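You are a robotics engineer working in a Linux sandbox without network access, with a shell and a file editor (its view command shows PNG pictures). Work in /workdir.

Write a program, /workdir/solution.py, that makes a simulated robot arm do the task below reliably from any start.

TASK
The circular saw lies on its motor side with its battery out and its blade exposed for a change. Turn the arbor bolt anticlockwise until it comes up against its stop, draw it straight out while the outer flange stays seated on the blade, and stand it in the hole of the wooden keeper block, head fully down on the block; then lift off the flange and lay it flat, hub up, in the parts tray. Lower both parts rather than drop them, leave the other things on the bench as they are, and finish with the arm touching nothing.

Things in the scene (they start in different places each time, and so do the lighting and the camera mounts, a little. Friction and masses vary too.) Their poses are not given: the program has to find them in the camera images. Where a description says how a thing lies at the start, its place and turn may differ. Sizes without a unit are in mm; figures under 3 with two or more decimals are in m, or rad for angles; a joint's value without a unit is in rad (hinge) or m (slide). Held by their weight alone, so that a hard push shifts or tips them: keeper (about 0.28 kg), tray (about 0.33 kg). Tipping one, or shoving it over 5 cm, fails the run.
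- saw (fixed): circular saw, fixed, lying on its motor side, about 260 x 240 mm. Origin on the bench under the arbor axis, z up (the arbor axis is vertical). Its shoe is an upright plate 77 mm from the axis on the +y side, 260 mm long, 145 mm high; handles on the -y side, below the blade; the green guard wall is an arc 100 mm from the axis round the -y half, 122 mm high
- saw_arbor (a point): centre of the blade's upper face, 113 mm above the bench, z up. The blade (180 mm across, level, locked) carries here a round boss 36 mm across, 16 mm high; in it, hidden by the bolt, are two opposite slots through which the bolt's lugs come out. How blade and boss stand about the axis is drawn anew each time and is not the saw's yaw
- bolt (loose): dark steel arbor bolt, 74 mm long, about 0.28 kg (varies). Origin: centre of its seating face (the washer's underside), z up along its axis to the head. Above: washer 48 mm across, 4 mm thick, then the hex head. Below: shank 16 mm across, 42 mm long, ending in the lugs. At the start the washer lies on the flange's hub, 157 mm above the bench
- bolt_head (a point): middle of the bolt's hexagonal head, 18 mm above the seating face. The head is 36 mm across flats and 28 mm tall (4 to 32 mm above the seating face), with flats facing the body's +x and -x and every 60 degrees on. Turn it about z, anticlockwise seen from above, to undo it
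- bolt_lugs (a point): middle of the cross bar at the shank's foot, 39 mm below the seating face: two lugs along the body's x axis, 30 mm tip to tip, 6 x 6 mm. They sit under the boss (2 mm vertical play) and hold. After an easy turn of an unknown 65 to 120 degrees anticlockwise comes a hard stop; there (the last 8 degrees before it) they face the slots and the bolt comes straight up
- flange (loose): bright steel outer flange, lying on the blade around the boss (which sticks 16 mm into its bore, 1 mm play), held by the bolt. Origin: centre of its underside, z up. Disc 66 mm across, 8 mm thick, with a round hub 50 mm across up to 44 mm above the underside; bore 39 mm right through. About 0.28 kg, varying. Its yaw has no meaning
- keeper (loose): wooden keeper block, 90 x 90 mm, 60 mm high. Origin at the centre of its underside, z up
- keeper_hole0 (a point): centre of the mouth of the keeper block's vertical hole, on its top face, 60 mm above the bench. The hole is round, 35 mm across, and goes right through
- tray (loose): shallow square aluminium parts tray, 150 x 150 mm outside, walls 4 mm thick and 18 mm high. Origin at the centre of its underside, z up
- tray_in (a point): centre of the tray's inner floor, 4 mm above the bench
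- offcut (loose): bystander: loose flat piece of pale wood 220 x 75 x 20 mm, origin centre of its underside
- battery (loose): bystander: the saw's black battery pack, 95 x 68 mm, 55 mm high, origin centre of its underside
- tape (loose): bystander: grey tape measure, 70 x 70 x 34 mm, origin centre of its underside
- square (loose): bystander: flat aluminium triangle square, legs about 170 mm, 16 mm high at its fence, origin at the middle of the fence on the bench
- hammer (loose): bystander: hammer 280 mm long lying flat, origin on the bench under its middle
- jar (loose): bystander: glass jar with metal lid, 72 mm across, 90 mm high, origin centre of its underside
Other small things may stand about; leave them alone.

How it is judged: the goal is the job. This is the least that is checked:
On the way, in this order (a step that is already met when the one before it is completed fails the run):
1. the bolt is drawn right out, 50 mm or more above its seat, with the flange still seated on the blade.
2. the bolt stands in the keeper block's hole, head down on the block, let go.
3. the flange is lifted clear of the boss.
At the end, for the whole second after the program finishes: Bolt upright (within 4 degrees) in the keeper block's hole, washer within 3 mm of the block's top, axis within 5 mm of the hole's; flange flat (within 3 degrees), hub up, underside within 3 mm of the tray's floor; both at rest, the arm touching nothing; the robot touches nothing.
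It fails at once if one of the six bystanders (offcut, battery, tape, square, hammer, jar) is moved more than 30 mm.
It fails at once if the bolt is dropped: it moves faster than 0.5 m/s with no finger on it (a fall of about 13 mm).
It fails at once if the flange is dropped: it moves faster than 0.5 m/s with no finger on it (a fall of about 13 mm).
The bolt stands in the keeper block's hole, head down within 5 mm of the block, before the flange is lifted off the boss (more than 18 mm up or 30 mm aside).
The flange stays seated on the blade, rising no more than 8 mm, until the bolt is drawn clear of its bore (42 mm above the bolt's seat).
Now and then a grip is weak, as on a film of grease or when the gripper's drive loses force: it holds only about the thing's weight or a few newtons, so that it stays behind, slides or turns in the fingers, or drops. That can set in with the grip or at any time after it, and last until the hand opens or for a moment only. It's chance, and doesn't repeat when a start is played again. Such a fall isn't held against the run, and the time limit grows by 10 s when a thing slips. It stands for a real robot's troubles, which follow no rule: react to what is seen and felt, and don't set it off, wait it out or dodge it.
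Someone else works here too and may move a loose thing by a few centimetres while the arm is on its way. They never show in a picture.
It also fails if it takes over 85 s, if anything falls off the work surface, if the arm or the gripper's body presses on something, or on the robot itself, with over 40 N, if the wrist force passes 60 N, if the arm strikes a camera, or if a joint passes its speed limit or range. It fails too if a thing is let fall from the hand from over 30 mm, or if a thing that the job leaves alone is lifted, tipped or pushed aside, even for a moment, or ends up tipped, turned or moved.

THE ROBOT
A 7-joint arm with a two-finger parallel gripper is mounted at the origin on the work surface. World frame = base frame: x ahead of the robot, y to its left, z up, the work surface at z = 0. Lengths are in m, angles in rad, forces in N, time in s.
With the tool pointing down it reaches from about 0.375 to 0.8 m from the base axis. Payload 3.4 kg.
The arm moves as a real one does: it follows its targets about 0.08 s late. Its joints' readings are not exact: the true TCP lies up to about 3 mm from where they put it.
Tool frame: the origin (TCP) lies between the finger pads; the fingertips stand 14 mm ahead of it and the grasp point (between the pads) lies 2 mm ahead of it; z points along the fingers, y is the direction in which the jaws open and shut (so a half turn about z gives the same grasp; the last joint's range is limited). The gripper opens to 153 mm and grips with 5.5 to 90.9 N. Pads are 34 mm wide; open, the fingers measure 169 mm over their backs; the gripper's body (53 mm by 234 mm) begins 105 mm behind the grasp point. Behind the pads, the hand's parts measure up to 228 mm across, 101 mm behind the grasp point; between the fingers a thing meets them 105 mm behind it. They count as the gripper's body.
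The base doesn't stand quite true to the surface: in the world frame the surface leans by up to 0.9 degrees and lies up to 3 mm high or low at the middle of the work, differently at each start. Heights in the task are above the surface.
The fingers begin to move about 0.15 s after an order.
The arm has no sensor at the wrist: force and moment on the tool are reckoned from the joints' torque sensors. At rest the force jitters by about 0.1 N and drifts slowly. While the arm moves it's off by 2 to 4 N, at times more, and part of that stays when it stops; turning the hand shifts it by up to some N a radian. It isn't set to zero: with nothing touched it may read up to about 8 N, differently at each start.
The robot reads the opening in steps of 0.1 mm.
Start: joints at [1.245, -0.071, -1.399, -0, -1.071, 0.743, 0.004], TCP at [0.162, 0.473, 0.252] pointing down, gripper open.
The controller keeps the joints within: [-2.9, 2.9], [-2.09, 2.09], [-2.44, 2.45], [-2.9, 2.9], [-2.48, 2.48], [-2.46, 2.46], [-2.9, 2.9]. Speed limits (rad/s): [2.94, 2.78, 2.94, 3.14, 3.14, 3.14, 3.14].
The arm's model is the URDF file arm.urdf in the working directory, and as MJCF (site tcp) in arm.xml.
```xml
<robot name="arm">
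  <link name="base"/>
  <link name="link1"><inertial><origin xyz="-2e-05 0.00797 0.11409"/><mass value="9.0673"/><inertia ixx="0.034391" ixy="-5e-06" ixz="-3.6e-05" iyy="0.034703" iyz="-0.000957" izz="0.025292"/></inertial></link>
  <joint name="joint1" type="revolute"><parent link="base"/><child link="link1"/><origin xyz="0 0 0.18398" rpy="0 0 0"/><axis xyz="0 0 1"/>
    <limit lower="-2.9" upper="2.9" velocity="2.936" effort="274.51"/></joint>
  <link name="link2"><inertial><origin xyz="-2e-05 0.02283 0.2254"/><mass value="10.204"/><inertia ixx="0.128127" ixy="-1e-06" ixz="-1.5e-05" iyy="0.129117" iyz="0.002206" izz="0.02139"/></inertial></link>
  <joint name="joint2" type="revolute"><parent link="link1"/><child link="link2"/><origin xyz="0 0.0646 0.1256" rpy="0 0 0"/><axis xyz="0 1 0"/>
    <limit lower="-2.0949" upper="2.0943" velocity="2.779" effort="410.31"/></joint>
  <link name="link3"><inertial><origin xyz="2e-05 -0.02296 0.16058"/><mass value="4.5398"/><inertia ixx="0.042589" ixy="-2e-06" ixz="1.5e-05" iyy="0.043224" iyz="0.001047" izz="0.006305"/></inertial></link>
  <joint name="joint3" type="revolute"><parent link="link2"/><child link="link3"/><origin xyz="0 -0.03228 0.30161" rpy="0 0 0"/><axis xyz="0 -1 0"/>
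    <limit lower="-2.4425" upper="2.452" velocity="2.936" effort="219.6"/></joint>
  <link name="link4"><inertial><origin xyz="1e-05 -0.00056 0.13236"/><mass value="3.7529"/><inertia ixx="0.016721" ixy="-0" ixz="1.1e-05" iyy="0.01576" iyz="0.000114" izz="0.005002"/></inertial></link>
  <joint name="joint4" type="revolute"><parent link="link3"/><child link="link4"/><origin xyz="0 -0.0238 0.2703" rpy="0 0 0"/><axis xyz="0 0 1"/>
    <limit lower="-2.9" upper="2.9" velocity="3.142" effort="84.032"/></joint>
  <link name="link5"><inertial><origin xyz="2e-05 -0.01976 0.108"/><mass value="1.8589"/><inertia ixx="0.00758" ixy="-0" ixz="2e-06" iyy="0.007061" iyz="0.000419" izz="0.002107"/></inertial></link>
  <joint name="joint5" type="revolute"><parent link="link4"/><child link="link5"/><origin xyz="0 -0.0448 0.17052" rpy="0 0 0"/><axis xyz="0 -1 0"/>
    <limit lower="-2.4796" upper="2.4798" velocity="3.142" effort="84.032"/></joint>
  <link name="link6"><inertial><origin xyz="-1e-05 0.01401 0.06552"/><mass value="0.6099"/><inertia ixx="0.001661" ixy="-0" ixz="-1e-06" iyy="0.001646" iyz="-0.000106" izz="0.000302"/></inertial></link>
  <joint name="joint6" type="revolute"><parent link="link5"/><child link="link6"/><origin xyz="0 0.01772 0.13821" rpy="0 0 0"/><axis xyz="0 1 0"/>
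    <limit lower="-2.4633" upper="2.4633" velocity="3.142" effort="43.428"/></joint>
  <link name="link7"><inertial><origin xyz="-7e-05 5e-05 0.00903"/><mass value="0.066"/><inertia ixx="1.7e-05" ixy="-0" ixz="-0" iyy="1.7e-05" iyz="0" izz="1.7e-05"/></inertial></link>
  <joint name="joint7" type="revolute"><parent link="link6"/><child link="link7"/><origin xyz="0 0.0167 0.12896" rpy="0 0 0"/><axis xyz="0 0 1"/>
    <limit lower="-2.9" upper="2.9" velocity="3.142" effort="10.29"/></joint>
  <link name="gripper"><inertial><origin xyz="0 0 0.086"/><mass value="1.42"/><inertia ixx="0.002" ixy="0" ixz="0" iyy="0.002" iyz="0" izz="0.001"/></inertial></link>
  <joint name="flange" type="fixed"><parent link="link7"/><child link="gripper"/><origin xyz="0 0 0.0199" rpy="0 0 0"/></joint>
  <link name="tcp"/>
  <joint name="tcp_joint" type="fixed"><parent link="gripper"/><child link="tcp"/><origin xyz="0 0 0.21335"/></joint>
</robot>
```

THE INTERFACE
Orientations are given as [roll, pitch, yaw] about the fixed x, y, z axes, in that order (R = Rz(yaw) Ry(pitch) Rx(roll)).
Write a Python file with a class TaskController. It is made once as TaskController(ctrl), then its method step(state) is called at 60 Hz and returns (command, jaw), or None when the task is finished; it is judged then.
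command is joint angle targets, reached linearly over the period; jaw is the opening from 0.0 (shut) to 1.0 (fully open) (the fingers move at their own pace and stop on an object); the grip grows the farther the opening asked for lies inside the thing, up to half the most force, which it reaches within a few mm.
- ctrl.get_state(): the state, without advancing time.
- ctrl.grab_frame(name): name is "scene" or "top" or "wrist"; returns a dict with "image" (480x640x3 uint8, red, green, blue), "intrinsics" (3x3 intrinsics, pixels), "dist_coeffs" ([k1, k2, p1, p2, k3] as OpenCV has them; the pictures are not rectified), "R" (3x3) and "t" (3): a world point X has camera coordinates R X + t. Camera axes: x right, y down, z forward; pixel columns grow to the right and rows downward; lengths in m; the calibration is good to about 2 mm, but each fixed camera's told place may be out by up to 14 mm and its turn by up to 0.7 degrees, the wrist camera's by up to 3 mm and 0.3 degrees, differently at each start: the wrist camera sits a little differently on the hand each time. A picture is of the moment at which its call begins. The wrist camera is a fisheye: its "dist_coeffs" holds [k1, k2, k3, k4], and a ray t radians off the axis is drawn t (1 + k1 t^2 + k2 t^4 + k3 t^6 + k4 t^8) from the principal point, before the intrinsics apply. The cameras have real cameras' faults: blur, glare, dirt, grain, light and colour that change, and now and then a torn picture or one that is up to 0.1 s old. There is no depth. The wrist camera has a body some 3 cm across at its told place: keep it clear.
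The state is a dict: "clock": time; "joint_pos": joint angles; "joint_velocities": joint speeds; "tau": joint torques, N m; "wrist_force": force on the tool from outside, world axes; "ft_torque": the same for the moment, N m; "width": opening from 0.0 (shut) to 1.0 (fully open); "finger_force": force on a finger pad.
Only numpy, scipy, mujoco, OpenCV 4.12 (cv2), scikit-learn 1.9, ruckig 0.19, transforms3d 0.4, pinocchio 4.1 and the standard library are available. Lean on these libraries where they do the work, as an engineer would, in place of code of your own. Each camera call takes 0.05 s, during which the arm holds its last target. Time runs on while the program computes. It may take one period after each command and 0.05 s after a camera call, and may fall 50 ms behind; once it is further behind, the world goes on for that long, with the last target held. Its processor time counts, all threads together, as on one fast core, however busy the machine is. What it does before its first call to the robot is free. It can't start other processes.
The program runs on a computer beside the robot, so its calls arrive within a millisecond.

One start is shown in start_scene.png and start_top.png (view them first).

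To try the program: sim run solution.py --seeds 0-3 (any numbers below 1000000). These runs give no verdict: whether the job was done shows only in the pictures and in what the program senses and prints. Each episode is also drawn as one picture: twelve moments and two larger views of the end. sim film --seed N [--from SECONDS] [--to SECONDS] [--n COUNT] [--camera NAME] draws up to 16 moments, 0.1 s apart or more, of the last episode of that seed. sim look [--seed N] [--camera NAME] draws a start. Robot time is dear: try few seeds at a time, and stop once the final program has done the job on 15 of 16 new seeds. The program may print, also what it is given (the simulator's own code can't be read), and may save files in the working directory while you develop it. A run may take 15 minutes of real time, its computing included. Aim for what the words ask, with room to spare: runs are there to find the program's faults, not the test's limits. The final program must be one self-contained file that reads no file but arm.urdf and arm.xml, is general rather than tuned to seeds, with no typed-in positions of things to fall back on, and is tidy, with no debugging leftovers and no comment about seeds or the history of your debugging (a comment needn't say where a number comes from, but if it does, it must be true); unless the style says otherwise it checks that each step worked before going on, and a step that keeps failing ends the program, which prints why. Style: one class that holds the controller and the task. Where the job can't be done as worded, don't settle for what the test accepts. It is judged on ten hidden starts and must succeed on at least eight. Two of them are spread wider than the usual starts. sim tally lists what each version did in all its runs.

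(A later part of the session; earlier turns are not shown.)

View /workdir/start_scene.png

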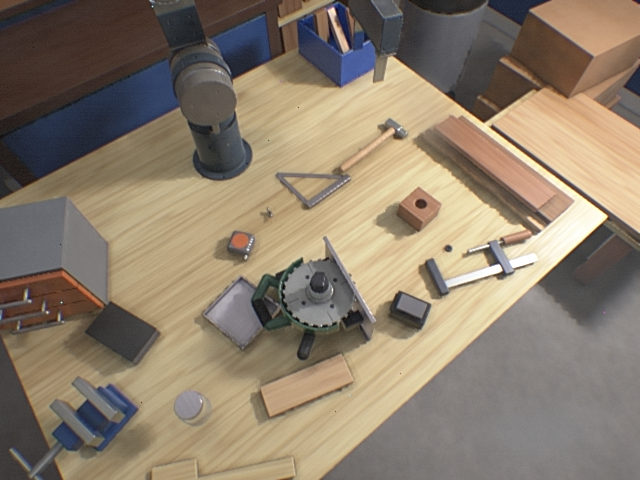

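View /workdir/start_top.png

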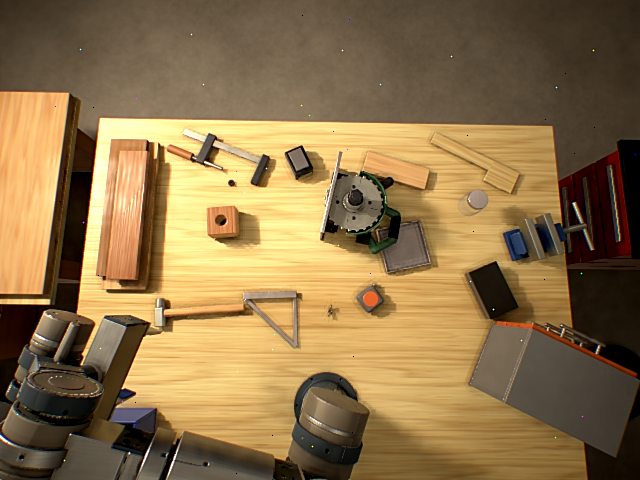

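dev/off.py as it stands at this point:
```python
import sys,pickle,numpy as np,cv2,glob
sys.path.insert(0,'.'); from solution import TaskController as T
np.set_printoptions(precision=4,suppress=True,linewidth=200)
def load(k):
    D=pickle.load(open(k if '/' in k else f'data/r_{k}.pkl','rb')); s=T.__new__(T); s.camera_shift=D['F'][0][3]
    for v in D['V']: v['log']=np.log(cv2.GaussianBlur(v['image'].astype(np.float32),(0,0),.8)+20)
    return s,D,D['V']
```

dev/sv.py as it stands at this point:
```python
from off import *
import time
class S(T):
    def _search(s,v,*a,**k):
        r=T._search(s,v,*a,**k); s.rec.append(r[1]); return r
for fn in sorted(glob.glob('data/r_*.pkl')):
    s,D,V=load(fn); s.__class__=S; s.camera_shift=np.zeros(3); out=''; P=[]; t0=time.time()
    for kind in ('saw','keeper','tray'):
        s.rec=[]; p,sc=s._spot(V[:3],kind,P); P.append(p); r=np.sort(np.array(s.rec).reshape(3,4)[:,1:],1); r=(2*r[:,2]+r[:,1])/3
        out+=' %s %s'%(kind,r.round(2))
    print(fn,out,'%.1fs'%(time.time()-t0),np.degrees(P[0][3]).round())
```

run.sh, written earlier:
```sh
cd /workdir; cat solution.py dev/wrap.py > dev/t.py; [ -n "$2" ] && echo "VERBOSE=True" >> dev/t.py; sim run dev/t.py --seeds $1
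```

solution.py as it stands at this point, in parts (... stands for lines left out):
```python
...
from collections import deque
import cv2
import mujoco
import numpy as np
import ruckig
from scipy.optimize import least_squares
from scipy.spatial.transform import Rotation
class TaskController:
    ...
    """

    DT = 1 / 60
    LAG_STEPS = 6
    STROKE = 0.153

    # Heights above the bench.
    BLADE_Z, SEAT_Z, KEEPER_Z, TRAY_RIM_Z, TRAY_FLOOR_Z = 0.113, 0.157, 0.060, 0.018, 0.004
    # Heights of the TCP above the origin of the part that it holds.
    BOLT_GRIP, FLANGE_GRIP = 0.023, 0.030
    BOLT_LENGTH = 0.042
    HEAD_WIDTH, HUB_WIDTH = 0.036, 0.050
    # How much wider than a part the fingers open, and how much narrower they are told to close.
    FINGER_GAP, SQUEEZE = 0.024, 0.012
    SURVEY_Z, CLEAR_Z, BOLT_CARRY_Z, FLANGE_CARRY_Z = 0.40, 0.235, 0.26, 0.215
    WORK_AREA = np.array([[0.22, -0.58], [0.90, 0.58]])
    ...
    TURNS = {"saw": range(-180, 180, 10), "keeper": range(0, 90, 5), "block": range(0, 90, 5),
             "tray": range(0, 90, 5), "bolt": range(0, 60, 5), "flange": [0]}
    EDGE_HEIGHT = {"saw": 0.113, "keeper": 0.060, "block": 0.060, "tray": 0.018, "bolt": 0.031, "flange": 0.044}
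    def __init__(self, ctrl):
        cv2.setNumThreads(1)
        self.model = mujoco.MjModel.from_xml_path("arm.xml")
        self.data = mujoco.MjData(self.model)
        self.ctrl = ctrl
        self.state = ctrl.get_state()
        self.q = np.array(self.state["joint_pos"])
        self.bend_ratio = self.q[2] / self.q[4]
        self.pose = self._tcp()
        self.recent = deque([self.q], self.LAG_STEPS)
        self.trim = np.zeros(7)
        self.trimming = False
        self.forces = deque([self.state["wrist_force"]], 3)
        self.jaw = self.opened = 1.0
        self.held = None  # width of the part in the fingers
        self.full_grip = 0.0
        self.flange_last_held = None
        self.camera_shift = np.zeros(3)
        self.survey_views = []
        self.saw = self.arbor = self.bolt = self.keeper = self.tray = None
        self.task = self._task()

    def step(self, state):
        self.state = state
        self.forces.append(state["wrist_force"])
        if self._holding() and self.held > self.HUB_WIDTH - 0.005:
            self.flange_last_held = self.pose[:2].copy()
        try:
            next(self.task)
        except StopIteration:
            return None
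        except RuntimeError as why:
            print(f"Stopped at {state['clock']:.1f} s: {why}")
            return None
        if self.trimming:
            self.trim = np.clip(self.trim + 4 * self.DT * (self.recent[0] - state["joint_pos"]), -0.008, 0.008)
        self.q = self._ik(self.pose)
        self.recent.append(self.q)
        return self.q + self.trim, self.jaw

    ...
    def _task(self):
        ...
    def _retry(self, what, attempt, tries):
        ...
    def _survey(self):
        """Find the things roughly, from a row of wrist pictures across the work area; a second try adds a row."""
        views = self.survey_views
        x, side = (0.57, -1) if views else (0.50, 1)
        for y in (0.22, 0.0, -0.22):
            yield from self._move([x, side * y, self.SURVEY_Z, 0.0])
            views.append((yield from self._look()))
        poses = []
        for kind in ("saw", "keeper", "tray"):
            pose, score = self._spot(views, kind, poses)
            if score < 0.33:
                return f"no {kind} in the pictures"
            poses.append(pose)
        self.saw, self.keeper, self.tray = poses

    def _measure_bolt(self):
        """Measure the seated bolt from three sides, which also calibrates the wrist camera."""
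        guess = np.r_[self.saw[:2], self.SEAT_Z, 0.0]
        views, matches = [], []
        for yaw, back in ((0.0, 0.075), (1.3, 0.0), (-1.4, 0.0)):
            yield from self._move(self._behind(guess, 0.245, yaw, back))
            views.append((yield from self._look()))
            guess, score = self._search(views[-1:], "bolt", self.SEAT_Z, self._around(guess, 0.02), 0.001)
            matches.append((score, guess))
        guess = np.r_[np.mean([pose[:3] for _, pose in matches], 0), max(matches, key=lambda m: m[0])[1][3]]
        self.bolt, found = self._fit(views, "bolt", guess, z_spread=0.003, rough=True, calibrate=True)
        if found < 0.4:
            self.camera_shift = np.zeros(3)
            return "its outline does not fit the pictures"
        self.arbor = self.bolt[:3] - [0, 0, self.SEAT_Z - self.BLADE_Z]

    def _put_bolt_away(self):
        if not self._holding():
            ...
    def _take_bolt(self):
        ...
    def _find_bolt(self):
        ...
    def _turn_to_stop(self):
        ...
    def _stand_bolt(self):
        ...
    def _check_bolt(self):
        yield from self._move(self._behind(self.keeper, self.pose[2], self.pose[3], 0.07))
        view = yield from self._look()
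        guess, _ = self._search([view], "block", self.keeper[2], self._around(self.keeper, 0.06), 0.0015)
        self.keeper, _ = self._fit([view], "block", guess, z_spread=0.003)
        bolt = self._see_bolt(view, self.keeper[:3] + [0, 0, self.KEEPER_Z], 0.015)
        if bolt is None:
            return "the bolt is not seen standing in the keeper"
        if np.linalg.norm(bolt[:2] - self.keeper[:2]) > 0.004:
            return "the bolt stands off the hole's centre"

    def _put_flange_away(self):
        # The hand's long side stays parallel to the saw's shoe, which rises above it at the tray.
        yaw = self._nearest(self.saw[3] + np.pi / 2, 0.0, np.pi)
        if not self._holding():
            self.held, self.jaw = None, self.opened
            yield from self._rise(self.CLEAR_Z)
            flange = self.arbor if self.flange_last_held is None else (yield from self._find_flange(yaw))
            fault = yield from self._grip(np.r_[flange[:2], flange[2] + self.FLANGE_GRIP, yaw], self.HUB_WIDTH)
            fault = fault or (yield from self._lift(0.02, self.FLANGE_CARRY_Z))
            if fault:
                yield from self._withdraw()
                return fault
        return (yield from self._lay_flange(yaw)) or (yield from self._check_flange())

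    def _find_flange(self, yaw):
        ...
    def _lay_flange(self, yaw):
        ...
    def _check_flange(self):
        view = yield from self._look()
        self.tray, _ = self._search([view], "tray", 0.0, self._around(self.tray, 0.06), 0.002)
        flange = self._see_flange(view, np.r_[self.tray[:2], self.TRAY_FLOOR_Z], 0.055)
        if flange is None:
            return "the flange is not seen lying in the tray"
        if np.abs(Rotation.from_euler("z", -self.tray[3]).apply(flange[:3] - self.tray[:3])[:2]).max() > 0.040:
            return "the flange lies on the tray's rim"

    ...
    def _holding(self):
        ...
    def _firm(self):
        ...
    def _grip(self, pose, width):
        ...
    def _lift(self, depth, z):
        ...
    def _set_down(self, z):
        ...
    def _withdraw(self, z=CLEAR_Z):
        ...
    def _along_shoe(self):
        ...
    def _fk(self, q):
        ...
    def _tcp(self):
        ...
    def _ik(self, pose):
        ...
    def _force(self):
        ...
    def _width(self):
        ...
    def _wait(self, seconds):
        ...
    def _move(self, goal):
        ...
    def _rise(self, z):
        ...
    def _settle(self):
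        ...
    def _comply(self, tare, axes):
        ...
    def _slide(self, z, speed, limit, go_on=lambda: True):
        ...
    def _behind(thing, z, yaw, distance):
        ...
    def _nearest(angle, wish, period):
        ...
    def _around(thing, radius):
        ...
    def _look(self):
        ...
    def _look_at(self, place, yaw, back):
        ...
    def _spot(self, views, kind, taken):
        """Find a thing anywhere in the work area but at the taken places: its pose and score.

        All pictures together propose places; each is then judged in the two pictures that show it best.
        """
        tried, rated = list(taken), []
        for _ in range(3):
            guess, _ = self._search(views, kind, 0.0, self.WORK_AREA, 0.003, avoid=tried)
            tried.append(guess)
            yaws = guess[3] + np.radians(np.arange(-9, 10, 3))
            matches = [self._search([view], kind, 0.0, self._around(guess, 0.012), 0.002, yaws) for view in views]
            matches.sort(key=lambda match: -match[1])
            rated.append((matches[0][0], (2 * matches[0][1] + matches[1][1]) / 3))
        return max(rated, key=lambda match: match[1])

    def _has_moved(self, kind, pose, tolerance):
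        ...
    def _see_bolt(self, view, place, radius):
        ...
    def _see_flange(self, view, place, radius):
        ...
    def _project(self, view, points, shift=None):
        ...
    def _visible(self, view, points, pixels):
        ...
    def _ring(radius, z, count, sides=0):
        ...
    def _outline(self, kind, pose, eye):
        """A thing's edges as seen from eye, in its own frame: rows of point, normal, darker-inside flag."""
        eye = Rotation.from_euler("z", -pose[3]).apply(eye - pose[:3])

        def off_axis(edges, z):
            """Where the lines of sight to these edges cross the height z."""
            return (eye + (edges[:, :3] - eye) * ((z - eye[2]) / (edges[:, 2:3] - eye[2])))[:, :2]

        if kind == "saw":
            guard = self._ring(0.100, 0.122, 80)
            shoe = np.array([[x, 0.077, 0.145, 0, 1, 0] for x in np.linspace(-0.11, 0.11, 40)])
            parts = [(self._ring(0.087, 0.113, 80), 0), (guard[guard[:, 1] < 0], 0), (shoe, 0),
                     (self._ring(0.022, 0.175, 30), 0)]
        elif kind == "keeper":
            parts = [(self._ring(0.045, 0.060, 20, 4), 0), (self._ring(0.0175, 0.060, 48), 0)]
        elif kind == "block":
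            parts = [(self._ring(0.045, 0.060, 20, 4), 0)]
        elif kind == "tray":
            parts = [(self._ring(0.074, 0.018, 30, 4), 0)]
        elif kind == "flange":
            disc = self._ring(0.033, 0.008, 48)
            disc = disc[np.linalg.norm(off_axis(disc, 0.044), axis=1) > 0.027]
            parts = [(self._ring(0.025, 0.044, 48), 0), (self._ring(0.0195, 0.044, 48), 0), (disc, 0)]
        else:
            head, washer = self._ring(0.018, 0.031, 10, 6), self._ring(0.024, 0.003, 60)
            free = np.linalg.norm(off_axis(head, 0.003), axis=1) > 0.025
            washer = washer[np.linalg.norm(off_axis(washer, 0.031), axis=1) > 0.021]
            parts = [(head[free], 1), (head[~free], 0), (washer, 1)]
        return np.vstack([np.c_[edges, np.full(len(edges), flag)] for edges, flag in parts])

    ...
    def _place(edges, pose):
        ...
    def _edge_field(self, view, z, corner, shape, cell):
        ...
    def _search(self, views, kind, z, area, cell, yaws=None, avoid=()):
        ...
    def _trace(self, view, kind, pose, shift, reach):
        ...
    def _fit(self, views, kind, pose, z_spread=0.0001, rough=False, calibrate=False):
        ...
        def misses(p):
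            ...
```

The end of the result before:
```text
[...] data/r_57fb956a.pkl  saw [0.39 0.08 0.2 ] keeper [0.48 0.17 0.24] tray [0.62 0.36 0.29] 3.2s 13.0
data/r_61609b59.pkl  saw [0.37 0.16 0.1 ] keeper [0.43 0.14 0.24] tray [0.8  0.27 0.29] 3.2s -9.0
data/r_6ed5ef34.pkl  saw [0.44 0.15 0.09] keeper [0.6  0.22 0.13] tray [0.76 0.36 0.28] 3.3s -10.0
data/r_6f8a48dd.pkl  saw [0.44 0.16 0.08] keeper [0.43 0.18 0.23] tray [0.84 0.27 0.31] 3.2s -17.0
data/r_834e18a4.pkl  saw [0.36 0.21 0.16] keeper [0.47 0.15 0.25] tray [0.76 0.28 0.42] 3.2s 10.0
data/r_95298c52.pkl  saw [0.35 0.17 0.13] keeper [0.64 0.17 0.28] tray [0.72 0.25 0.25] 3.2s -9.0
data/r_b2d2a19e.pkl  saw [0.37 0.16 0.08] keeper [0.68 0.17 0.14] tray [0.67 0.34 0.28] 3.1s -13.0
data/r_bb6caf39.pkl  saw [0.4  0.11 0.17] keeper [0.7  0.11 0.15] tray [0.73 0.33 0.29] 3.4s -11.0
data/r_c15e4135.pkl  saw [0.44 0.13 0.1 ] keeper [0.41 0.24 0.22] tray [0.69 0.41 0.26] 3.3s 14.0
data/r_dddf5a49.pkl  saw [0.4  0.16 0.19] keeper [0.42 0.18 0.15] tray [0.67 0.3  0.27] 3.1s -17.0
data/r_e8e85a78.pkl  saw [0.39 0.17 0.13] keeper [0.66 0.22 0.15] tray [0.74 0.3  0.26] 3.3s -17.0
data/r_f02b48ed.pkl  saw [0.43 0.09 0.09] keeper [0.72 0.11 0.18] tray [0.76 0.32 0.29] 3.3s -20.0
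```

```bash
cd /workdir; sed -i 's/if score < 0.33:/if score < 0.28:/' solution.py; sh dev/run.sh 100-107 | grep -v drawn
```

```text
seed 100: ran (55.55 s, 2.45 s of it while the program computed)
  peaks (forces smoothed over 0.04 s; joint_speed as a share of its limit): {'wrist_N': 10.6, 'joint_speed': 0.47}
  printed:
    key 4ae15e03
    Done at 54.1 s
seed 101: ran (56.88 s, 2.37 s of it while the program computed)
  peaks (forces smoothed over 0.04 s; joint_speed as a share of its limit): {'wrist_N': 10.03, 'joint_speed': 0.72}
  printed:
    key 59995cdf
    Done at 55.4 s
seed 102: ran (55.32 s, 2.4 s of it while the program computed)
  peaks (forces smoothed over 0.04 s; joint_speed as a share of its limit): {'wrist_N': 8.28, 'joint_speed': 0.48}; upsets: ['keeper was moved 26 mm at 26.0 s']
  printed:
    key 1040fdc8
    Done at 53.9 s
seed 103: ran (63.2 s, 3.83 s of it while the program computed)
  peaks (forces smoothed over 0.04 s; joint_speed as a share of its limit): {'wrist_N': 11.71, 'joint_speed': 0.73}; upsets: ['keeper was moved 18 mm at 32.5 s']
  printed:
    key 56362f9c
    At 5.3 s, trying to find the saw, the keeper and the tray: no saw in the pictures
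    Done at 61.8 s
seed 104: ran (56.93 s, 2.47 s of it while the program computed)
  peaks (forces smoothed over 0.04 s; joint_speed as a share of its limit): {'wrist_N': 10.41, 'joint_speed': 0.68}
  printed:
    key 68c742fd
    Done at 55.5 s
seed 105: ran (57.62 s, 2.65 s of it while the program computed)
  peaks (forces smoothed over 0.04 s; joint_speed as a share of its limit): {'wrist_N': 9.3, 'joint_speed': 0.72}; upsets: ['keeper was moved 29 mm at 28.8 s']
  printed:
    key 028168f7
    At 18.5 s the grip is weak: gripping afresh
    Done at 56.2 s
seed 106: ran (56.94 s, 2.52 s of it while the program computed)
  peaks (forces smoothed over 0.04 s; joint_speed as a share of its limit): {'wrist_N': 11.22, 'joint_speed': 0.76}
  printed:
    key 14247572
    Done at 55.5 s
seed 107: ran (56.34 s, 2.54 s of it while the program computed)
  peaks (forces smoothed over 0.04 s; joint_speed as a share of its limit): {'wrist_N': 11.21, 'joint_speed': 0.67}
  printed:
    key 9e64520d
    Done at 54.9 s
8 run
```

```bash
cd /workdir; cat > dev/end.py <<'E'
from off import *
I=[]
for k in sys.argv[1:]:
    s,D,V=load(k)
    b=[f for f in D['F'] if f[1]=='block'][-1]; o=[f for f in D['F'] if f[1]=='bolt'][-1]; fl=D['F'][-1]; L=D['L']
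    print(k,'bolt off mm',(1e3*(o[2][0]-b[2][0])[:2]).round(1),'cal q %.2f'%D['F'][0][2][1],'flange q %.2f'%fl[2][1],'arbor',D['F'][0][2][0][:3],'maxF %.0f'%np.abs(L[:,9:12]-np.median(L[:,9:12],0)).max())
    I.append(np.vstack([V[b[0][0]]['image'][30:250,200:440,::-1],V[-1]['image'][110:350,200:440,::-1]]))
while len(I)%8: I.append(I[0]*0)
cv2.imwrite('m.png',np.vstack([np.hstack(I[i:i+8]) for i in range(0,len(I),8)]))
E
python dev/end.py 4ae15e03 59995cdf 1040fdc8 56362f9c 68c742fd 028168f7 14247572 9e64520d; python - <<'E'
import sys; sys.path.insert(0,'dev')
from off import *
s,D,V=load('56362f9c'); cv2.imwrite('m2.png',np.vstack([np.hstack([v['image'][:370,:,::-1] for v in V[k:k+3]]) for k in (0,3)]))
s.camera_shift=np.zeros(3); print(s._spot(V[:3],'saw',[]),s._spot(V[:6],'saw',[]))
E
```

View /workdir/m.png

View /workdir/m2.png

```text
4ae15e03 bolt off mm [-1.   0.9] cal q 0.75 flange q 0.68 arbor [ 0.5799 -0.0712  0.1548] maxF 16
59995cdf bolt off mm [0.  0.7] cal q 0.79 flange q 0.66 arbor [0.4551 0.0888 0.1545] maxF 15
1040fdc8 bolt off mm [0.1 0.2] cal q 0.75 flange q 0.76 arbor [0.4792 0.0747 0.1535] maxF 10
56362f9c bolt off mm [0.1 0.6] cal q 0.80 flange q 0.49 arbor [0.4361 0.0014 0.1528] maxF 17
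68c742fd bolt off mm [0.2 0. ] cal q 0.80 flange q 0.69 arbor [0.4586 0.0542 0.1566] maxF 16
028168f7 bolt off mm [0.5 0.4] cal q 0.76 flange q 0.73 arbor [0.5311 0.0819 0.1597] maxF 12
14247572 bolt off mm [ 0.6 -0.2] cal q 0.83 flange q 0.85 arbor [ 0.536  -0.0141  0.1574] maxF 16
9e64520d bolt off mm [-0.3  1.2] cal q 0.73 flange q 0.64 arbor [0.5447 0.0097 0.1522] maxF 15
(array([ 0.445 , -0.008 ,  0.    , -1.9722]), 0.26441021760304767) (array([ 0.444 , -0.008 ,  0.    ,  0.2269]), 0.31648508707682294)
```

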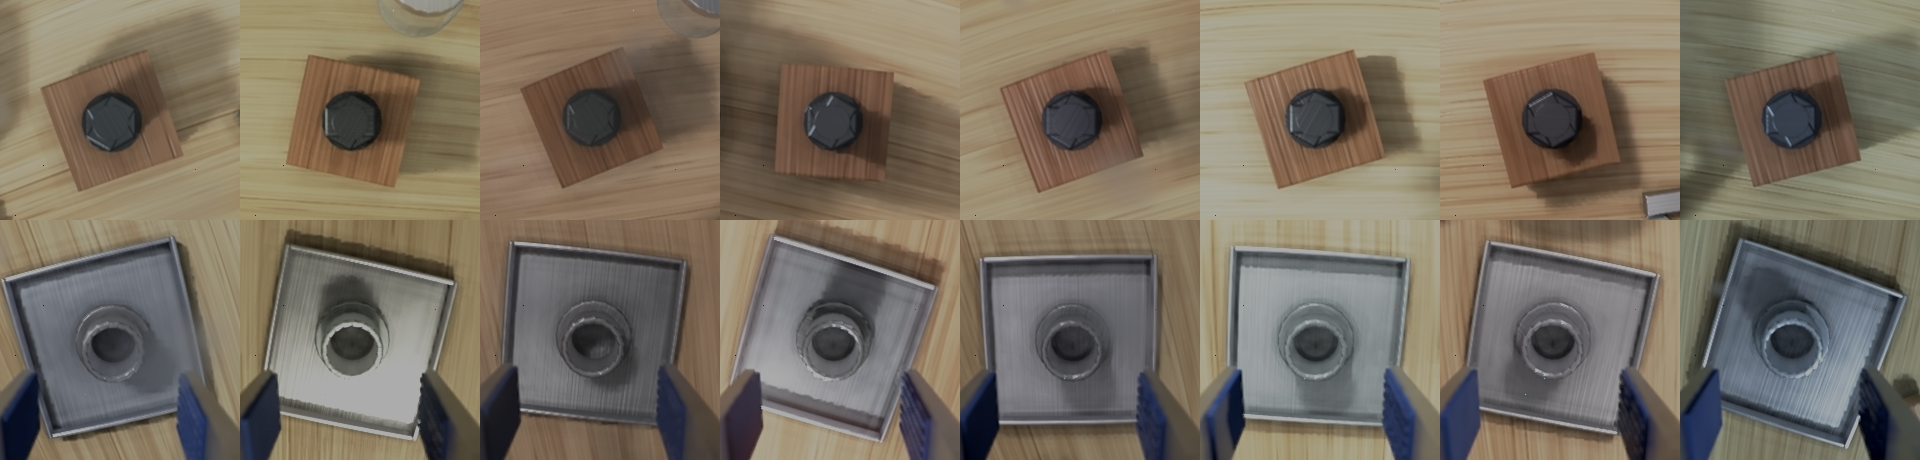

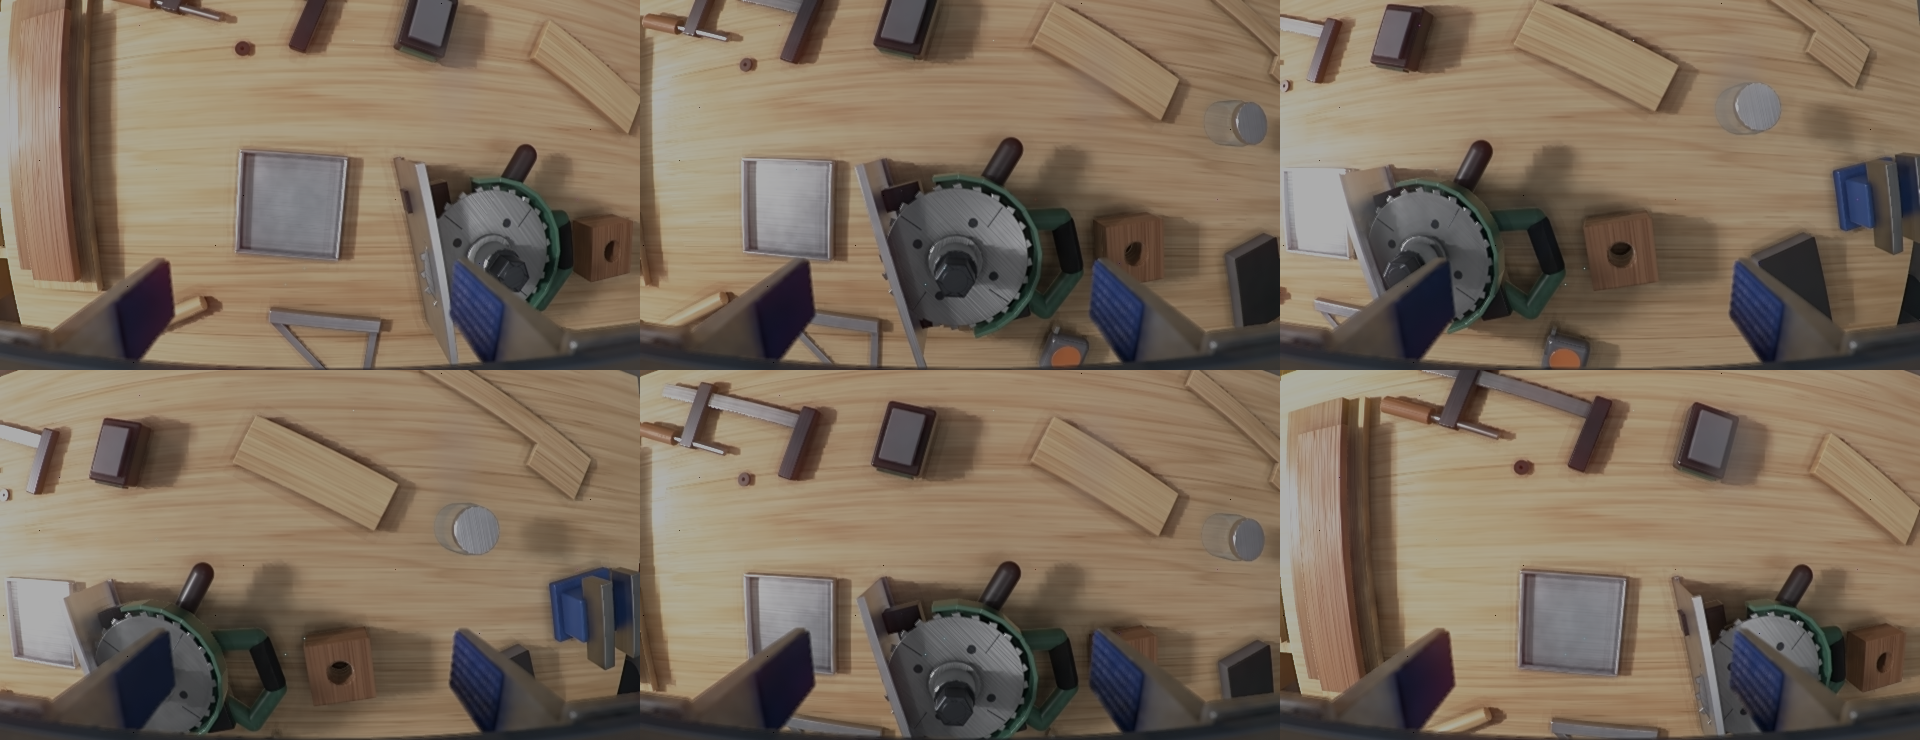

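```bash
cd /workdir; cat > dev/sp.py <<'E'
from off import *
rad=np.arange(.06,.112,.001); acc={}
for fn in sorted(glob.glob('data/r_*.pkl')):
    s,D,V=load(fn); idx,_,(b,q),_,_=D['F'][0]; z=b[2]-.157; views=[V[i] for i in idx]
    rs=[s._search([v],'saw',z,s._around(b,.002),.002,np.radians(np.arange(-180,180,3))) for v in views]
    print(fn,[(round(np.degrees(r[0][3])),round(r[1],2)) for r in rs]); yaw=np.median([r[0][3] for r in rs]); pose=np.r_[b[:2],z,yaw]
    for v in views+V[:3]:
      for name,h in (('bladeback',.113),('guard',.122),('bladefront',.113),('shoe',.145)):
        if name=='shoe': E=np.array([[[x,r,h,0,1,0] for x in np.linspace(-.1,.1,40)] for r in rad])
        else:
            E=np.array([s._ring(r,h,120) for r in rad]); E=E[:,(E[0,:,4]<-.1) if name!='bladefront' else (E[0,:,4]>.1)&(E[0,:,4]<.7)]
        P,N=s._place(E.reshape(-1,6),pose); f=lambda P:cv2.remap(v['log'],s._project(v,P).astype('float32').reshape(len(rad),-1,2),None,1,borderMode=1)
        g=(f(P+.001*N)-f(P-.001*N)).mean(2); ok=s._visible(v,P,s._project(v,P)).reshape(len(rad),-1)
        acc.setdefault(name,[]).append([(np.tanh(g/.2)*ok).mean(1),(np.abs(np.tanh(g/.2))*ok).mean(1)])
for k,a in acc.items():
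    a=np.mean(a,0); print(k,' '.join('%d:%d/%d'%(round(r*1e3),100*x,100*y) for r,x,y in zip(rad,*a) if r>.066))
E
python dev/sp.py
```

```text
data/r_028168f7.pkl [(0, 0.37), (0, 0.38), (-9, 0.31)]
data/r_1040fdc8.pkl [(-9, 0.42), (-9, 0.38), (-9, 0.3)]
data/r_14247572.pkl [(0, 0.39), (0, 0.39), (-9, 0.31)]
data/r_4ae15e03.pkl [(-18, 0.38), (-18, 0.39), (-27, 0.3)]
data/r_515cfb12.pkl [(18, 0.44), (18, 0.41), (12, 0.37)]
data/r_56362f9c.pkl [(18, 0.38), (15, 0.39), (9, 0.36)]
data/r_57fb956a.pkl [(12, 0.42), (12, 0.37), (12, 0.32)]
data/r_59995cdf.pkl [(3, 0.41), (3, 0.42), (-3, 0.33)]
data/r_61609b59.pkl [(-6, 0.42), (-6, 0.34), (-12, 0.31)]
data/r_68c742fd.pkl [(-15, 0.43), (-15, 0.41), (-24, 0.34)]
data/r_6ed5ef34.pkl [(-12, 0.41), (-9, 0.39), (-18, 0.35)]
data/r_6f8a48dd.pkl [(-18, 0.43), (-18, 0.39), (-24, 0.3)]
data/r_834e18a4.pkl [(12, 0.38), (12, 0.33), (18, 0.33)]
data/r_95298c52.pkl [(-6, 0.35), (-9, 0.37), (-15, 0.32)]
data/r_9e64520d.pkl [(9, 0.44), (9, 0.38), (15, 0.35)]
data/r_b2d2a19e.pkl [(-15, 0.4), (-15, 0.38), (0, 0.32)]
data/r_bb6caf39.pkl [(-36, 0.42), (-18, 0.4), (-27, 0.35)]
data/r_c15e4135.pkl [(15, 0.37), (15, 0.37), (9, 0.31)]
data/r_dddf5a49.pkl [(-18, 0.4), (-15, 0.4), (-27, 0.33)]
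data/r_e8e85a78.pkl [(-12, 0.37), (-12, 0.32), (-21, 0.28)]
data/r_f02b48ed.pkl [(-18, 0.39), (-18, 0.4), (-27, 0.31)]
bladeback 67:2/4 68:2/4 69:2/4 70:1/4 71:1/4 72:1/4 73:1/4 74:1/4 75:1/4 76:0/4 77:0/4 78:-1/5 79:-3/6 80:-4/6 81:-4/6 82:-3/6 83:-3/7 84:-9/12 85:-25/27 86:-45/47 87:-54/58 88:-54/60 89:-50/56 90:-44/54 91:-36/56 92:-27/60 93:-13/60 94:7/57 95:29/53 96:40/50 97:40/47 98:39/46 99:41/50 100:39/50 101:31/45 102:19/38 103:4/34 104:-8/37 105:-16/42 106:-17/42 107:-12/35 108:-6/27 109:-2/21 110:0/18 111:1/17
guard 67:2/4 68:1/4 69:1/4 70:1/4 71:1/4 72:1/4 73:1/4 74:0/4 75:0/4 76:-1/5 77:-3/5 78:-4/6 79:-5/7 80:-8/9 81:-11/13 82:-17/19 83:-24/28 84:-33/38 85:-40/45 86:-42/51 87:-41/53 88:-36/55 89:-30/57 90:-22/57 91:-14/54 92:-5/50 93:5/45 94:18/42 95:35/47 96:54/58 97:66/67 98:63/63 99:42/46 100:14/28 101:-7/28 102:-21/42 103:-27/52 104:-24/49 105:-15/34 106:-5/21 107:0/16 108:2/15 109:2/15 110:2/14 111:3/14
bladefront 67:-2/5 68:-2/5 69:-3/5 70:-3/5 71:-3/5 72:-2/5 73:-2/5 74:-2/5 75:-2/5 76:-2/5 77:-3/5 78:-3/5 79:-3/6 80:-3/6 81:-3/6 82:-4/7 83:-6/9 84:-11/16 85:-22/28 86:-34/40 87:-41/48 88:-38/47 89:-31/42 90:-24/39 91:-20/41 92:-17/42 93:-11/39 94:-3/33 95:6/27 96:12/24 97:15/23 98:16/23 99:17/23 100:17/23 101:18/24 102:17/23 103:17/23 104:16/22 105:16/21 106:15/21 107:14/20 108:13/19 109:12/18 110:12/18 111:11/17
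shoe 67:68/69 68:63/64 69:46/46 70:23/24 71:8/10 72:3/6 73:3/6 74:4/8 75:4/12 76:0/17 77:-11/25 78:-23/31 79:-26/34 80:-18/28 81:-8/18 82:-1/12 83:0/10 84:1/9 85:1/8 86:1/8 87:0/7 88:0/7 89:0/6 90:0/7 91:0/6 92:0/6 93:0/6 94:0/6 95:0/6 96:0/6 97:0/6 98:0/6 99:0/6 100:0/6 101:0/6 102:0/6 103:0/6 104:0/6 105:0/6 106:0/6 107:0/6 108:0/5 109:0/5 110:0/5 111:0/5
```

```bash
cd /workdir; python - <<'E'
s=open('solution.py').read()
def R(a,b):
    global s
    assert a in s,a
    s=s.replace(a,b)
R('''            guard = self._ring(0.100, 0.122, 80)
            shoe = np.array([[x, 0.077, 0.145, 0, 1, 0] for x in np.linspace(-0.11, 0.11, 40)])
            parts = [(self._ring(0.087, 0.113, 80), 0), (guard[guard[:, 1] < 0], 0), (shoe, 0),
                     (self._ring(0.022, 0.175, 30), 0)]''','''            blade, guard = self._ring(0.087, 0.113, 80), self._ring(0.0975, 0.122, 80)
            shoe = np.array([[x, y, 0.145, 0, 1, 0] for y, count in ((0.0675, 40), (0.078, 20))
                             for x in np.linspace(-0.12, 0.12, count)])
            parts = [(blade[blade[:, 1] < 0.06], 0), (guard[guard[:, 1] < 0], 0), (shoe, 0),
                     (self._ring(0.022, 0.175, 30), 0)]''')
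R('''        self.arbor = self.bolt[:3] - [0, 0, self.SEAT_Z - self.BLADE_Z]
''','''        self.arbor = self.bolt[:3] - [0, 0, self.SEAT_Z - self.BLADE_Z]
        self.saw, _ = self._search(views[:1], "saw", self.bolt[2] - self.SEAT_Z, self._around(self.bolt, 0.002),
                                   0.002, np.radians(np.arange(-180, 180, 3)))
''')
R("x, side = (0.57, -1) if views else (0.50, 1)","x, side = (0.56, -1) if views else (0.48, 1)")
open('solution.py','w').write(s)
E
python dev/sv.py; python dev/sp.py | grep data
```

```text
data/r_028168f7.pkl  saw [0.53 0.17 0.11] keeper [0.51 0.22 0.24] tray [0.74 0.29 0.31] 2.7s 0.0
data/r_1040fdc8.pkl  saw [0.46 0.11 0.13] keeper [0.46 0.27 0.14] tray [0.86 0.28 0.28] 2.6s -7.0
data/r_14247572.pkl  saw [0.47 0.21 0.2 ] keeper [0.5  0.18 0.14] tray [0.6  0.34 0.21] 2.6s 0.0
data/r_4ae15e03.pkl  saw [0.5  0.18 0.18] keeper [0.41 0.24 0.13] tray [0.74 0.35 0.28] 2.7s -20.0
data/r_515cfb12.pkl  saw [0.49 0.2  0.15] keeper [0.51 0.12 0.18] tray [0.69 0.3  0.42] 2.6s 17.0
data/r_56362f9c.pkl  saw [0.37 0.16 0.14] keeper [0.31 0.27 0.28] tray [0.66 0.32 0.28] 2.6s 13.0
data/r_57fb956a.pkl  saw [0.51 0.2  0.18] keeper [0.48 0.17 0.24] tray [0.62 0.36 0.29] 2.6s 13.0
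data/r_59995cdf.pkl  saw [0.47 0.19 0.18] keeper [0.41 0.23 0.16] tray [0.61 0.28 0.29] 2.6s 3.0
data/r_61609b59.pkl  saw [0.46 0.14 0.11] keeper [0.43 0.14 0.24] tray [0.8  0.27 0.29] 2.6s -6.0
data/r_68c742fd.pkl  saw [0.47 0.19 0.15] keeper [0.67 0.13 0.25] tray [0.68 0.27 0.18] 2.6s -14.0
data/r_6ed5ef34.pkl  saw [0.53 0.17 0.11] keeper [0.6  0.22 0.13] tray [0.76 0.36 0.28] 2.7s -10.0
data/r_6f8a48dd.pkl  saw [0.49 0.16 0.14] keeper [0.43 0.18 0.23] tray [0.84 0.27 0.31] 2.7s -17.0
data/r_834e18a4.pkl  saw [0.43 0.16 0.22] keeper [0.47 0.15 0.25] tray [0.76 0.28 0.42] 2.9s 10.0
data/r_95298c52.pkl  saw [0.42 0.16 0.12] keeper [0.64 0.17 0.28] tray [0.72 0.25 0.25] 2.6s -10.0
data/r_9e64520d.pkl  saw [0.53 0.15 0.23] keeper [0.45 0.22 0.14] tray [0.7  0.34 0.27] 2.7s 10.0
data/r_b2d2a19e.pkl  saw [0.44 0.18 0.11] keeper [0.68 0.17 0.14] tray [0.67 0.34 0.28] 2.7s -13.0
data/r_bb6caf39.pkl  saw [0.49 0.16 0.18] keeper [0.7  0.11 0.15] tray [0.73 0.33 0.29] 2.7s -20.0
data/r_c15e4135.pkl  saw [0.5  0.16 0.14] keeper [0.41 0.24 0.22] tray [0.69 0.41 0.26] 2.6s 14.0
data/r_dddf5a49.pkl  saw [0.47 0.21 0.16] keeper [0.42 0.18 0.15] tray [0.67 0.3  0.27] 2.8s -17.0
data/r_e8e85a78.pkl  saw [0.49 0.18 0.16] keeper [0.66 0.22 0.15] tray [0.74 0.3  0.26] 2.8s -13.0
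data/r_f02b48ed.pkl  saw [0.49 0.18 0.25] keeper [0.72 0.11 0.18] tray [0.76 0.32 0.29] 3.1s -20.0
data/r_028168f7.pkl [(0, 0.5), (0, 0.47), (0, 0.4)]
data/r_1040fdc8.pkl [(-9, 0.53), (-9, 0.44), (-9, 0.4)]
data/r_14247572.pkl [(0, 0.51), (-3, 0.45), (-3, 0.39)]
data/r_4ae15e03.pkl [(-18, 0.49), (-18, 0.49), (-21, 0.37)]
data/r_515cfb12.pkl [(18, 0.54), (18, 0.46), (18, 0.47)]
data/r_56362f9c.pkl [(15, 0.51), (15, 0.48), (15, 0.47)]
data/r_57fb956a.pkl [(12, 0.55), (12, 0.48), (12, 0.4)]
data/r_59995cdf.pkl [(3, 0.51), (3, 0.49), (6, 0.43)]
data/r_61609b59.pkl [(-6, 0.51), (-6, 0.42), (-6, 0.37)]
data/r_68c742fd.pkl [(-15, 0.54), (-15, 0.5), (-15, 0.41)]
data/r_6ed5ef34.pkl [(-12, 0.52), (-12, 0.46), (-9, 0.4)]
data/r_6f8a48dd.pkl [(-18, 0.54), (-18, 0.46), (-15, 0.38)]
data/r_834e18a4.pkl [(12, 0.5), (12, 0.43), (12, 0.43)]
data/r_95298c52.pkl [(-9, 0.46), (-9, 0.47), (-9, 0.4)]
data/r_9e64520d.pkl [(9, 0.57), (9, 0.46), (9, 0.45)]
data/r_b2d2a19e.pkl [(-15, 0.51), (-15, 0.45), (-15, 0.4)]
data/r_bb6caf39.pkl [(-18, 0.52), (-18, 0.49), (-18, 0.39)]
data/r_c15e4135.pkl [(15, 0.48), (15, 0.45), (15, 0.41)]
data/r_dddf5a49.pkl [(-18, 0.48), (-18, 0.45), (-18, 0.39)]
data/r_e8e85a78.pkl [(-12, 0.47), (-12, 0.41), (-12, 0.35)]
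data/r_f02b48ed.pkl [(-18, 0.49), (-18, 0.47), (-21, 0.37)]
```

```bash
cd /workdir; python - <<'E'
s=open('solution.py').read()
def R(a,b):
    global s
    assert a in s,a
    s=s.replace(a,b)
R('''            rated.append((matches[0][0], (2 * matches[0][1] + matches[1][1]) / 3))
        return max(rated, key=lambda match: match[1])
''','''            (pose, best, view), (_, second, _) = matches[:2]
            rated.append((pose, (2 * best + second) / 3 + 0.15 * self._tint(view, kind, pose)))
        return max(rated, key=lambda match: match[1])

    def _tint(self, view, kind, pose):
        """From -1 to 1, how well a face's colour suits: the keeper is redder than the bench, metal is greyer."""
        radius, mix = (0.032, [1, -1, 0]) if kind == "keeper" else (0.055, [-1, 0, 1])
        points, _ = self._place(self._ring(radius, self.EDGE_HEIGHT[kind], 40), pose)
        columns, rows = np.clip(self._project(view, points), 0, [639, 479]).astype(int).T
        contrast = np.median(view["log"][rows, columns] @ mix) - np.median(view["log"][:340:8, ::8] @ mix)
        return np.clip(contrast / 0.12, -1, 1)
''')
R('''            matches = [self._search([view], kind, 0.0, self._around(guess, 0.012), 0.002, yaws) for view in views]
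''','''            area = self._around(guess, 0.012)
            matches = [(*self._search([view], kind, 0.0, area, 0.002, yaws), view) for view in views]
''')
R("if score < 0.28:","if score < 0.35:")
open('solution.py','w').write(s)
E
cat > dev/sv.py <<'E'
from off import *
class S(T):
    def _search(s,v,*a,**k):
        r=T._search(s,v,*a,**k); s.rec.append(r[1]); return r
    def _tint(s,*a):
        r=T._tint(s,*a); s.t.append(r); return r
for fn in sorted(glob.glob('data/r_*.pkl')):
    s,D,V=load(fn); s.__class__=S; s.camera_shift=np.zeros(3); out=''; P=[]
    for kind in ('saw','keeper','tray'):
        s.rec=[];s.t=[]; p,sc=s._spot(V[:3],kind,P); P.append(p); r=np.sort(np.array(s.rec).reshape(3,4)[:,1:],1); r=(2*r[:,2]+r[:,1])/3+.15*np.array(s.t)
        out+=' %s %s t=%.1f'%(kind,r.round(2),s.t[0])
    print(fn[7:15],out)
E
python dev/sv.py
```

```text
028168f7  saw [0.68 0.26 0.19] t=1.0 keeper [0.66 0.25 0.2 ] t=1.0 tray [0.89 0.41 0.21] t=1.0
1040fdc8  saw [0.61 0.13 0.23] t=1.0 keeper [0.61 0.12 0.07] t=1.0 tray [1.01 0.35 0.4 ] t=1.0
14247572  saw [0.62 0.31 0.28] t=1.0 keeper [ 0.65  0.08 -0.01] t=1.0 tray [0.75 0.28 0.36] t=1.0
4ae15e03  saw [0.65 0.19 0.23] t=1.0 keeper [0.52 0.12 0.05] t=0.7 tray [0.89 0.33 0.34] t=1.0
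515cfb12  saw [0.64 0.19 0.14] t=1.0 keeper [0.66 0.08 0.22] t=1.0 tray [0.84 0.34 0.39] t=1.0
56362f9c  saw [0.52 0.23 0.24] t=1.0 keeper [0.46 0.27 0.3 ] t=1.0 tray [0.81 0.32 0.31] t=1.0
57fb956a  saw [0.66 0.21 0.26] t=1.0 keeper [0.63 0.16 0.18] t=1.0 tray [0.77 0.51 0.18] t=1.0
59995cdf  saw [0.62 0.24 0.25] t=1.0 keeper [0.56 0.12 0.14] t=1.0 tray [0.76 0.36 0.22] t=1.0
61609b59  saw [ 0.61  0.16 -0.04] t=1.0 keeper [0.58 0.08 0.21] t=1.0 tray [0.95 0.3  0.37] t=1.0
68c742fd  saw [0.62 0.23 0.19] t=1.0 keeper [0.71 0.18 0.34] t=0.2 tray [0.83 0.34 0.22] t=1.0
6ed5ef34  saw [0.68 0.14 0.04] t=1.0 keeper [ 0.69  0.18 -0.02] t=0.6 tray [0.91 0.33 0.24] t=1.0
6f8a48dd  saw [0.64 0.31 0.15] t=1.0 keeper [0.58 0.15 0.2 ] t=1.0 tray [0.99 0.39 0.3 ] t=1.0
834e18a4  saw [0.58 0.22 0.32] t=1.0 keeper [0.62 0.18 0.21] t=1.0 tray [0.91 0.42 0.56] t=1.0
95298c52  saw [0.57 0.19 0.12] t=1.0 keeper [0.78 0.08 0.13] t=0.9 tray [0.87 0.29 0.34] t=1.0
9e64520d  saw [0.68 0.15 0.38] t=1.0 keeper [0.6  0.17 0.18] t=1.0 tray [0.85 0.4  0.3 ] t=1.0
b2d2a19e  saw [0.59 0.27 0.18] t=1.0 keeper [ 0.82  0.13 -0.01] t=1.0 tray [0.82 0.37 0.39] t=1.0
bb6caf39  saw [0.53 0.23 0.25] t=0.3 keeper [0.78 0.13 0.  ] t=0.5 tray [0.76 0.27 0.32] t=0.2
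c15e4135  saw [0.65 0.12 0.15] t=1.0 keeper [0.56 0.24 0.14] t=1.0 tray [0.84 0.4  0.41] t=1.0
dddf5a49  saw [0.62 0.26 0.22] t=1.0 keeper [ 0.57  0.13 -0.  ] t=1.0 tray [0.82 0.23 0.42] t=1.0
e8e85a78  saw [0.64 0.19 0.13] t=1.0 keeper [0.81 0.11 0.06] t=1.0 tray [0.89 0.35 0.25] t=1.0
f02b48ed  saw [0.64 0.26 0.4 ] t=1.0 keeper [0.87 0.05 0.06] t=1.0 tray [0.91 0.28 0.24] t=1.0
```

```bash
cd /workdir; python - <<'E'
s=open('solution.py').read()
def R(a,b):
    global s
    assert a in s,a
    s=s.replace(a,b)
R('''        bolt = self._see_bolt(view, self.keeper[:3] + [0, 0, self.KEEPER_Z], 0.015)
        if bolt is None:
''','''        mouth = self.keeper[:3] + [0, 0, self.KEEPER_Z]
        bolt = self._see_bolt(view, mouth, 0.015)
        if bolt is None:
            bolt = self._see_bolt((yield from self._look_at(mouth, self.pose[3], 0.02)), mouth, 0.015)
        if bolt is None:
''')
R('''        flange = self._see_flange(view, np.r_[self.tray[:2], self.TRAY_FLOOR_Z], 0.055)
        if flange is None:
''','''        floor = np.r_[self.tray[:2], self.TRAY_FLOOR_Z]
        flange = self._see_flange(view, floor, 0.055)
        if flange is None:
            flange = self._see_flange((yield from self._look_at(floor, self.pose[3], 0.06)), floor, 0.055)
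        if flange is None:
''')
R('''            flange = self.arbor if self.flange_last_held is None else (yield from self._find_flange(yaw))
''','''            flange = self.arbor if self.flange_last_held is None else (yield from self._find_flange(yaw))
            self.flange_last_held = flange[:2]
''')
s=s.replace("flange_last_held","flange_last_at")
R("BLADE_Z, SEAT_Z, KEEPER_Z, TRAY_RIM_Z, TRAY_FLOOR_Z = 0.113, 0.157, 0.060, 0.018, 0.004","BLADE_Z, SEAT_Z, KEEPER_Z, TRAY_FLOOR_Z = 0.113, 0.157, 0.060, 0.004")
open('solution.py','w').write(s)
E
cat > dev/inject2.py <<'E'
_Log = TaskController
class TaskController(_Log):
    n=0; weak=None
    def _fit(s,views,kind,pose,**k):
        p,q=super()._fit(views,kind,pose,**k)
        return (p+[.005,0,0,0] if kind=='keeper' else p),q
    def _lift(s,*a,**k):
        s.n+=1
        if s.n in (1,3): s.weak=s.state['clock']+(1.5 if s.n==1 else .9)
        r=yield from super()._lift(*a,**k); s.weak=None
        return r
    def step(s,st):
        if s.weak and st['clock']>s.weak: st=dict(st,finger_force=40.)
        return super().step(st)
E
cat solution.py dev/wrap.py dev/inject2.py > dev/ti.py; sim run dev/ti.py --seeds 100,104
```

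```text
seed 100: ran (76.53 s, 3.0 s of it while the program computed)
  peaks (forces smoothed over 0.04 s; joint_speed as a share of its limit): {'wrist_N': 11.98, 'joint_speed': 0.72}
  printed:
    key 4ae15e03
    At 27.3 s, trying to put the bolt in the keeper: the grip went weak in the lift
    At 58.1 s, trying to put the flange in the tray: the grip went weak in the lift
    Done at 75.1 s
seed 104: stopped at 85.00 s: out of time (85.0 s, 3.06 s of it while the program computed)
  peaks (forces smoothed over 0.04 s; joint_speed as a share of its limit): {'wrist_N': 13.8, 'joint_speed': 0.68}
  printed:
    key 68c742fd
    At 22.2 s, trying to put the bolt in the keeper: the grip went weak in the turn
    At 34.5 s, trying to put the bolt in the keeper: the grip went weak in the lift
    At 39.3 s the grip is weak: gripping afresh
    At 69.4 s, trying to put the flange in the tray: the grip went weak in the lift
seed 100 drawn, picture: /workdir/pics/film_38_100.png
seed 104 drawn, picture: /workdir/pics/film_38_104.png
2 run
```

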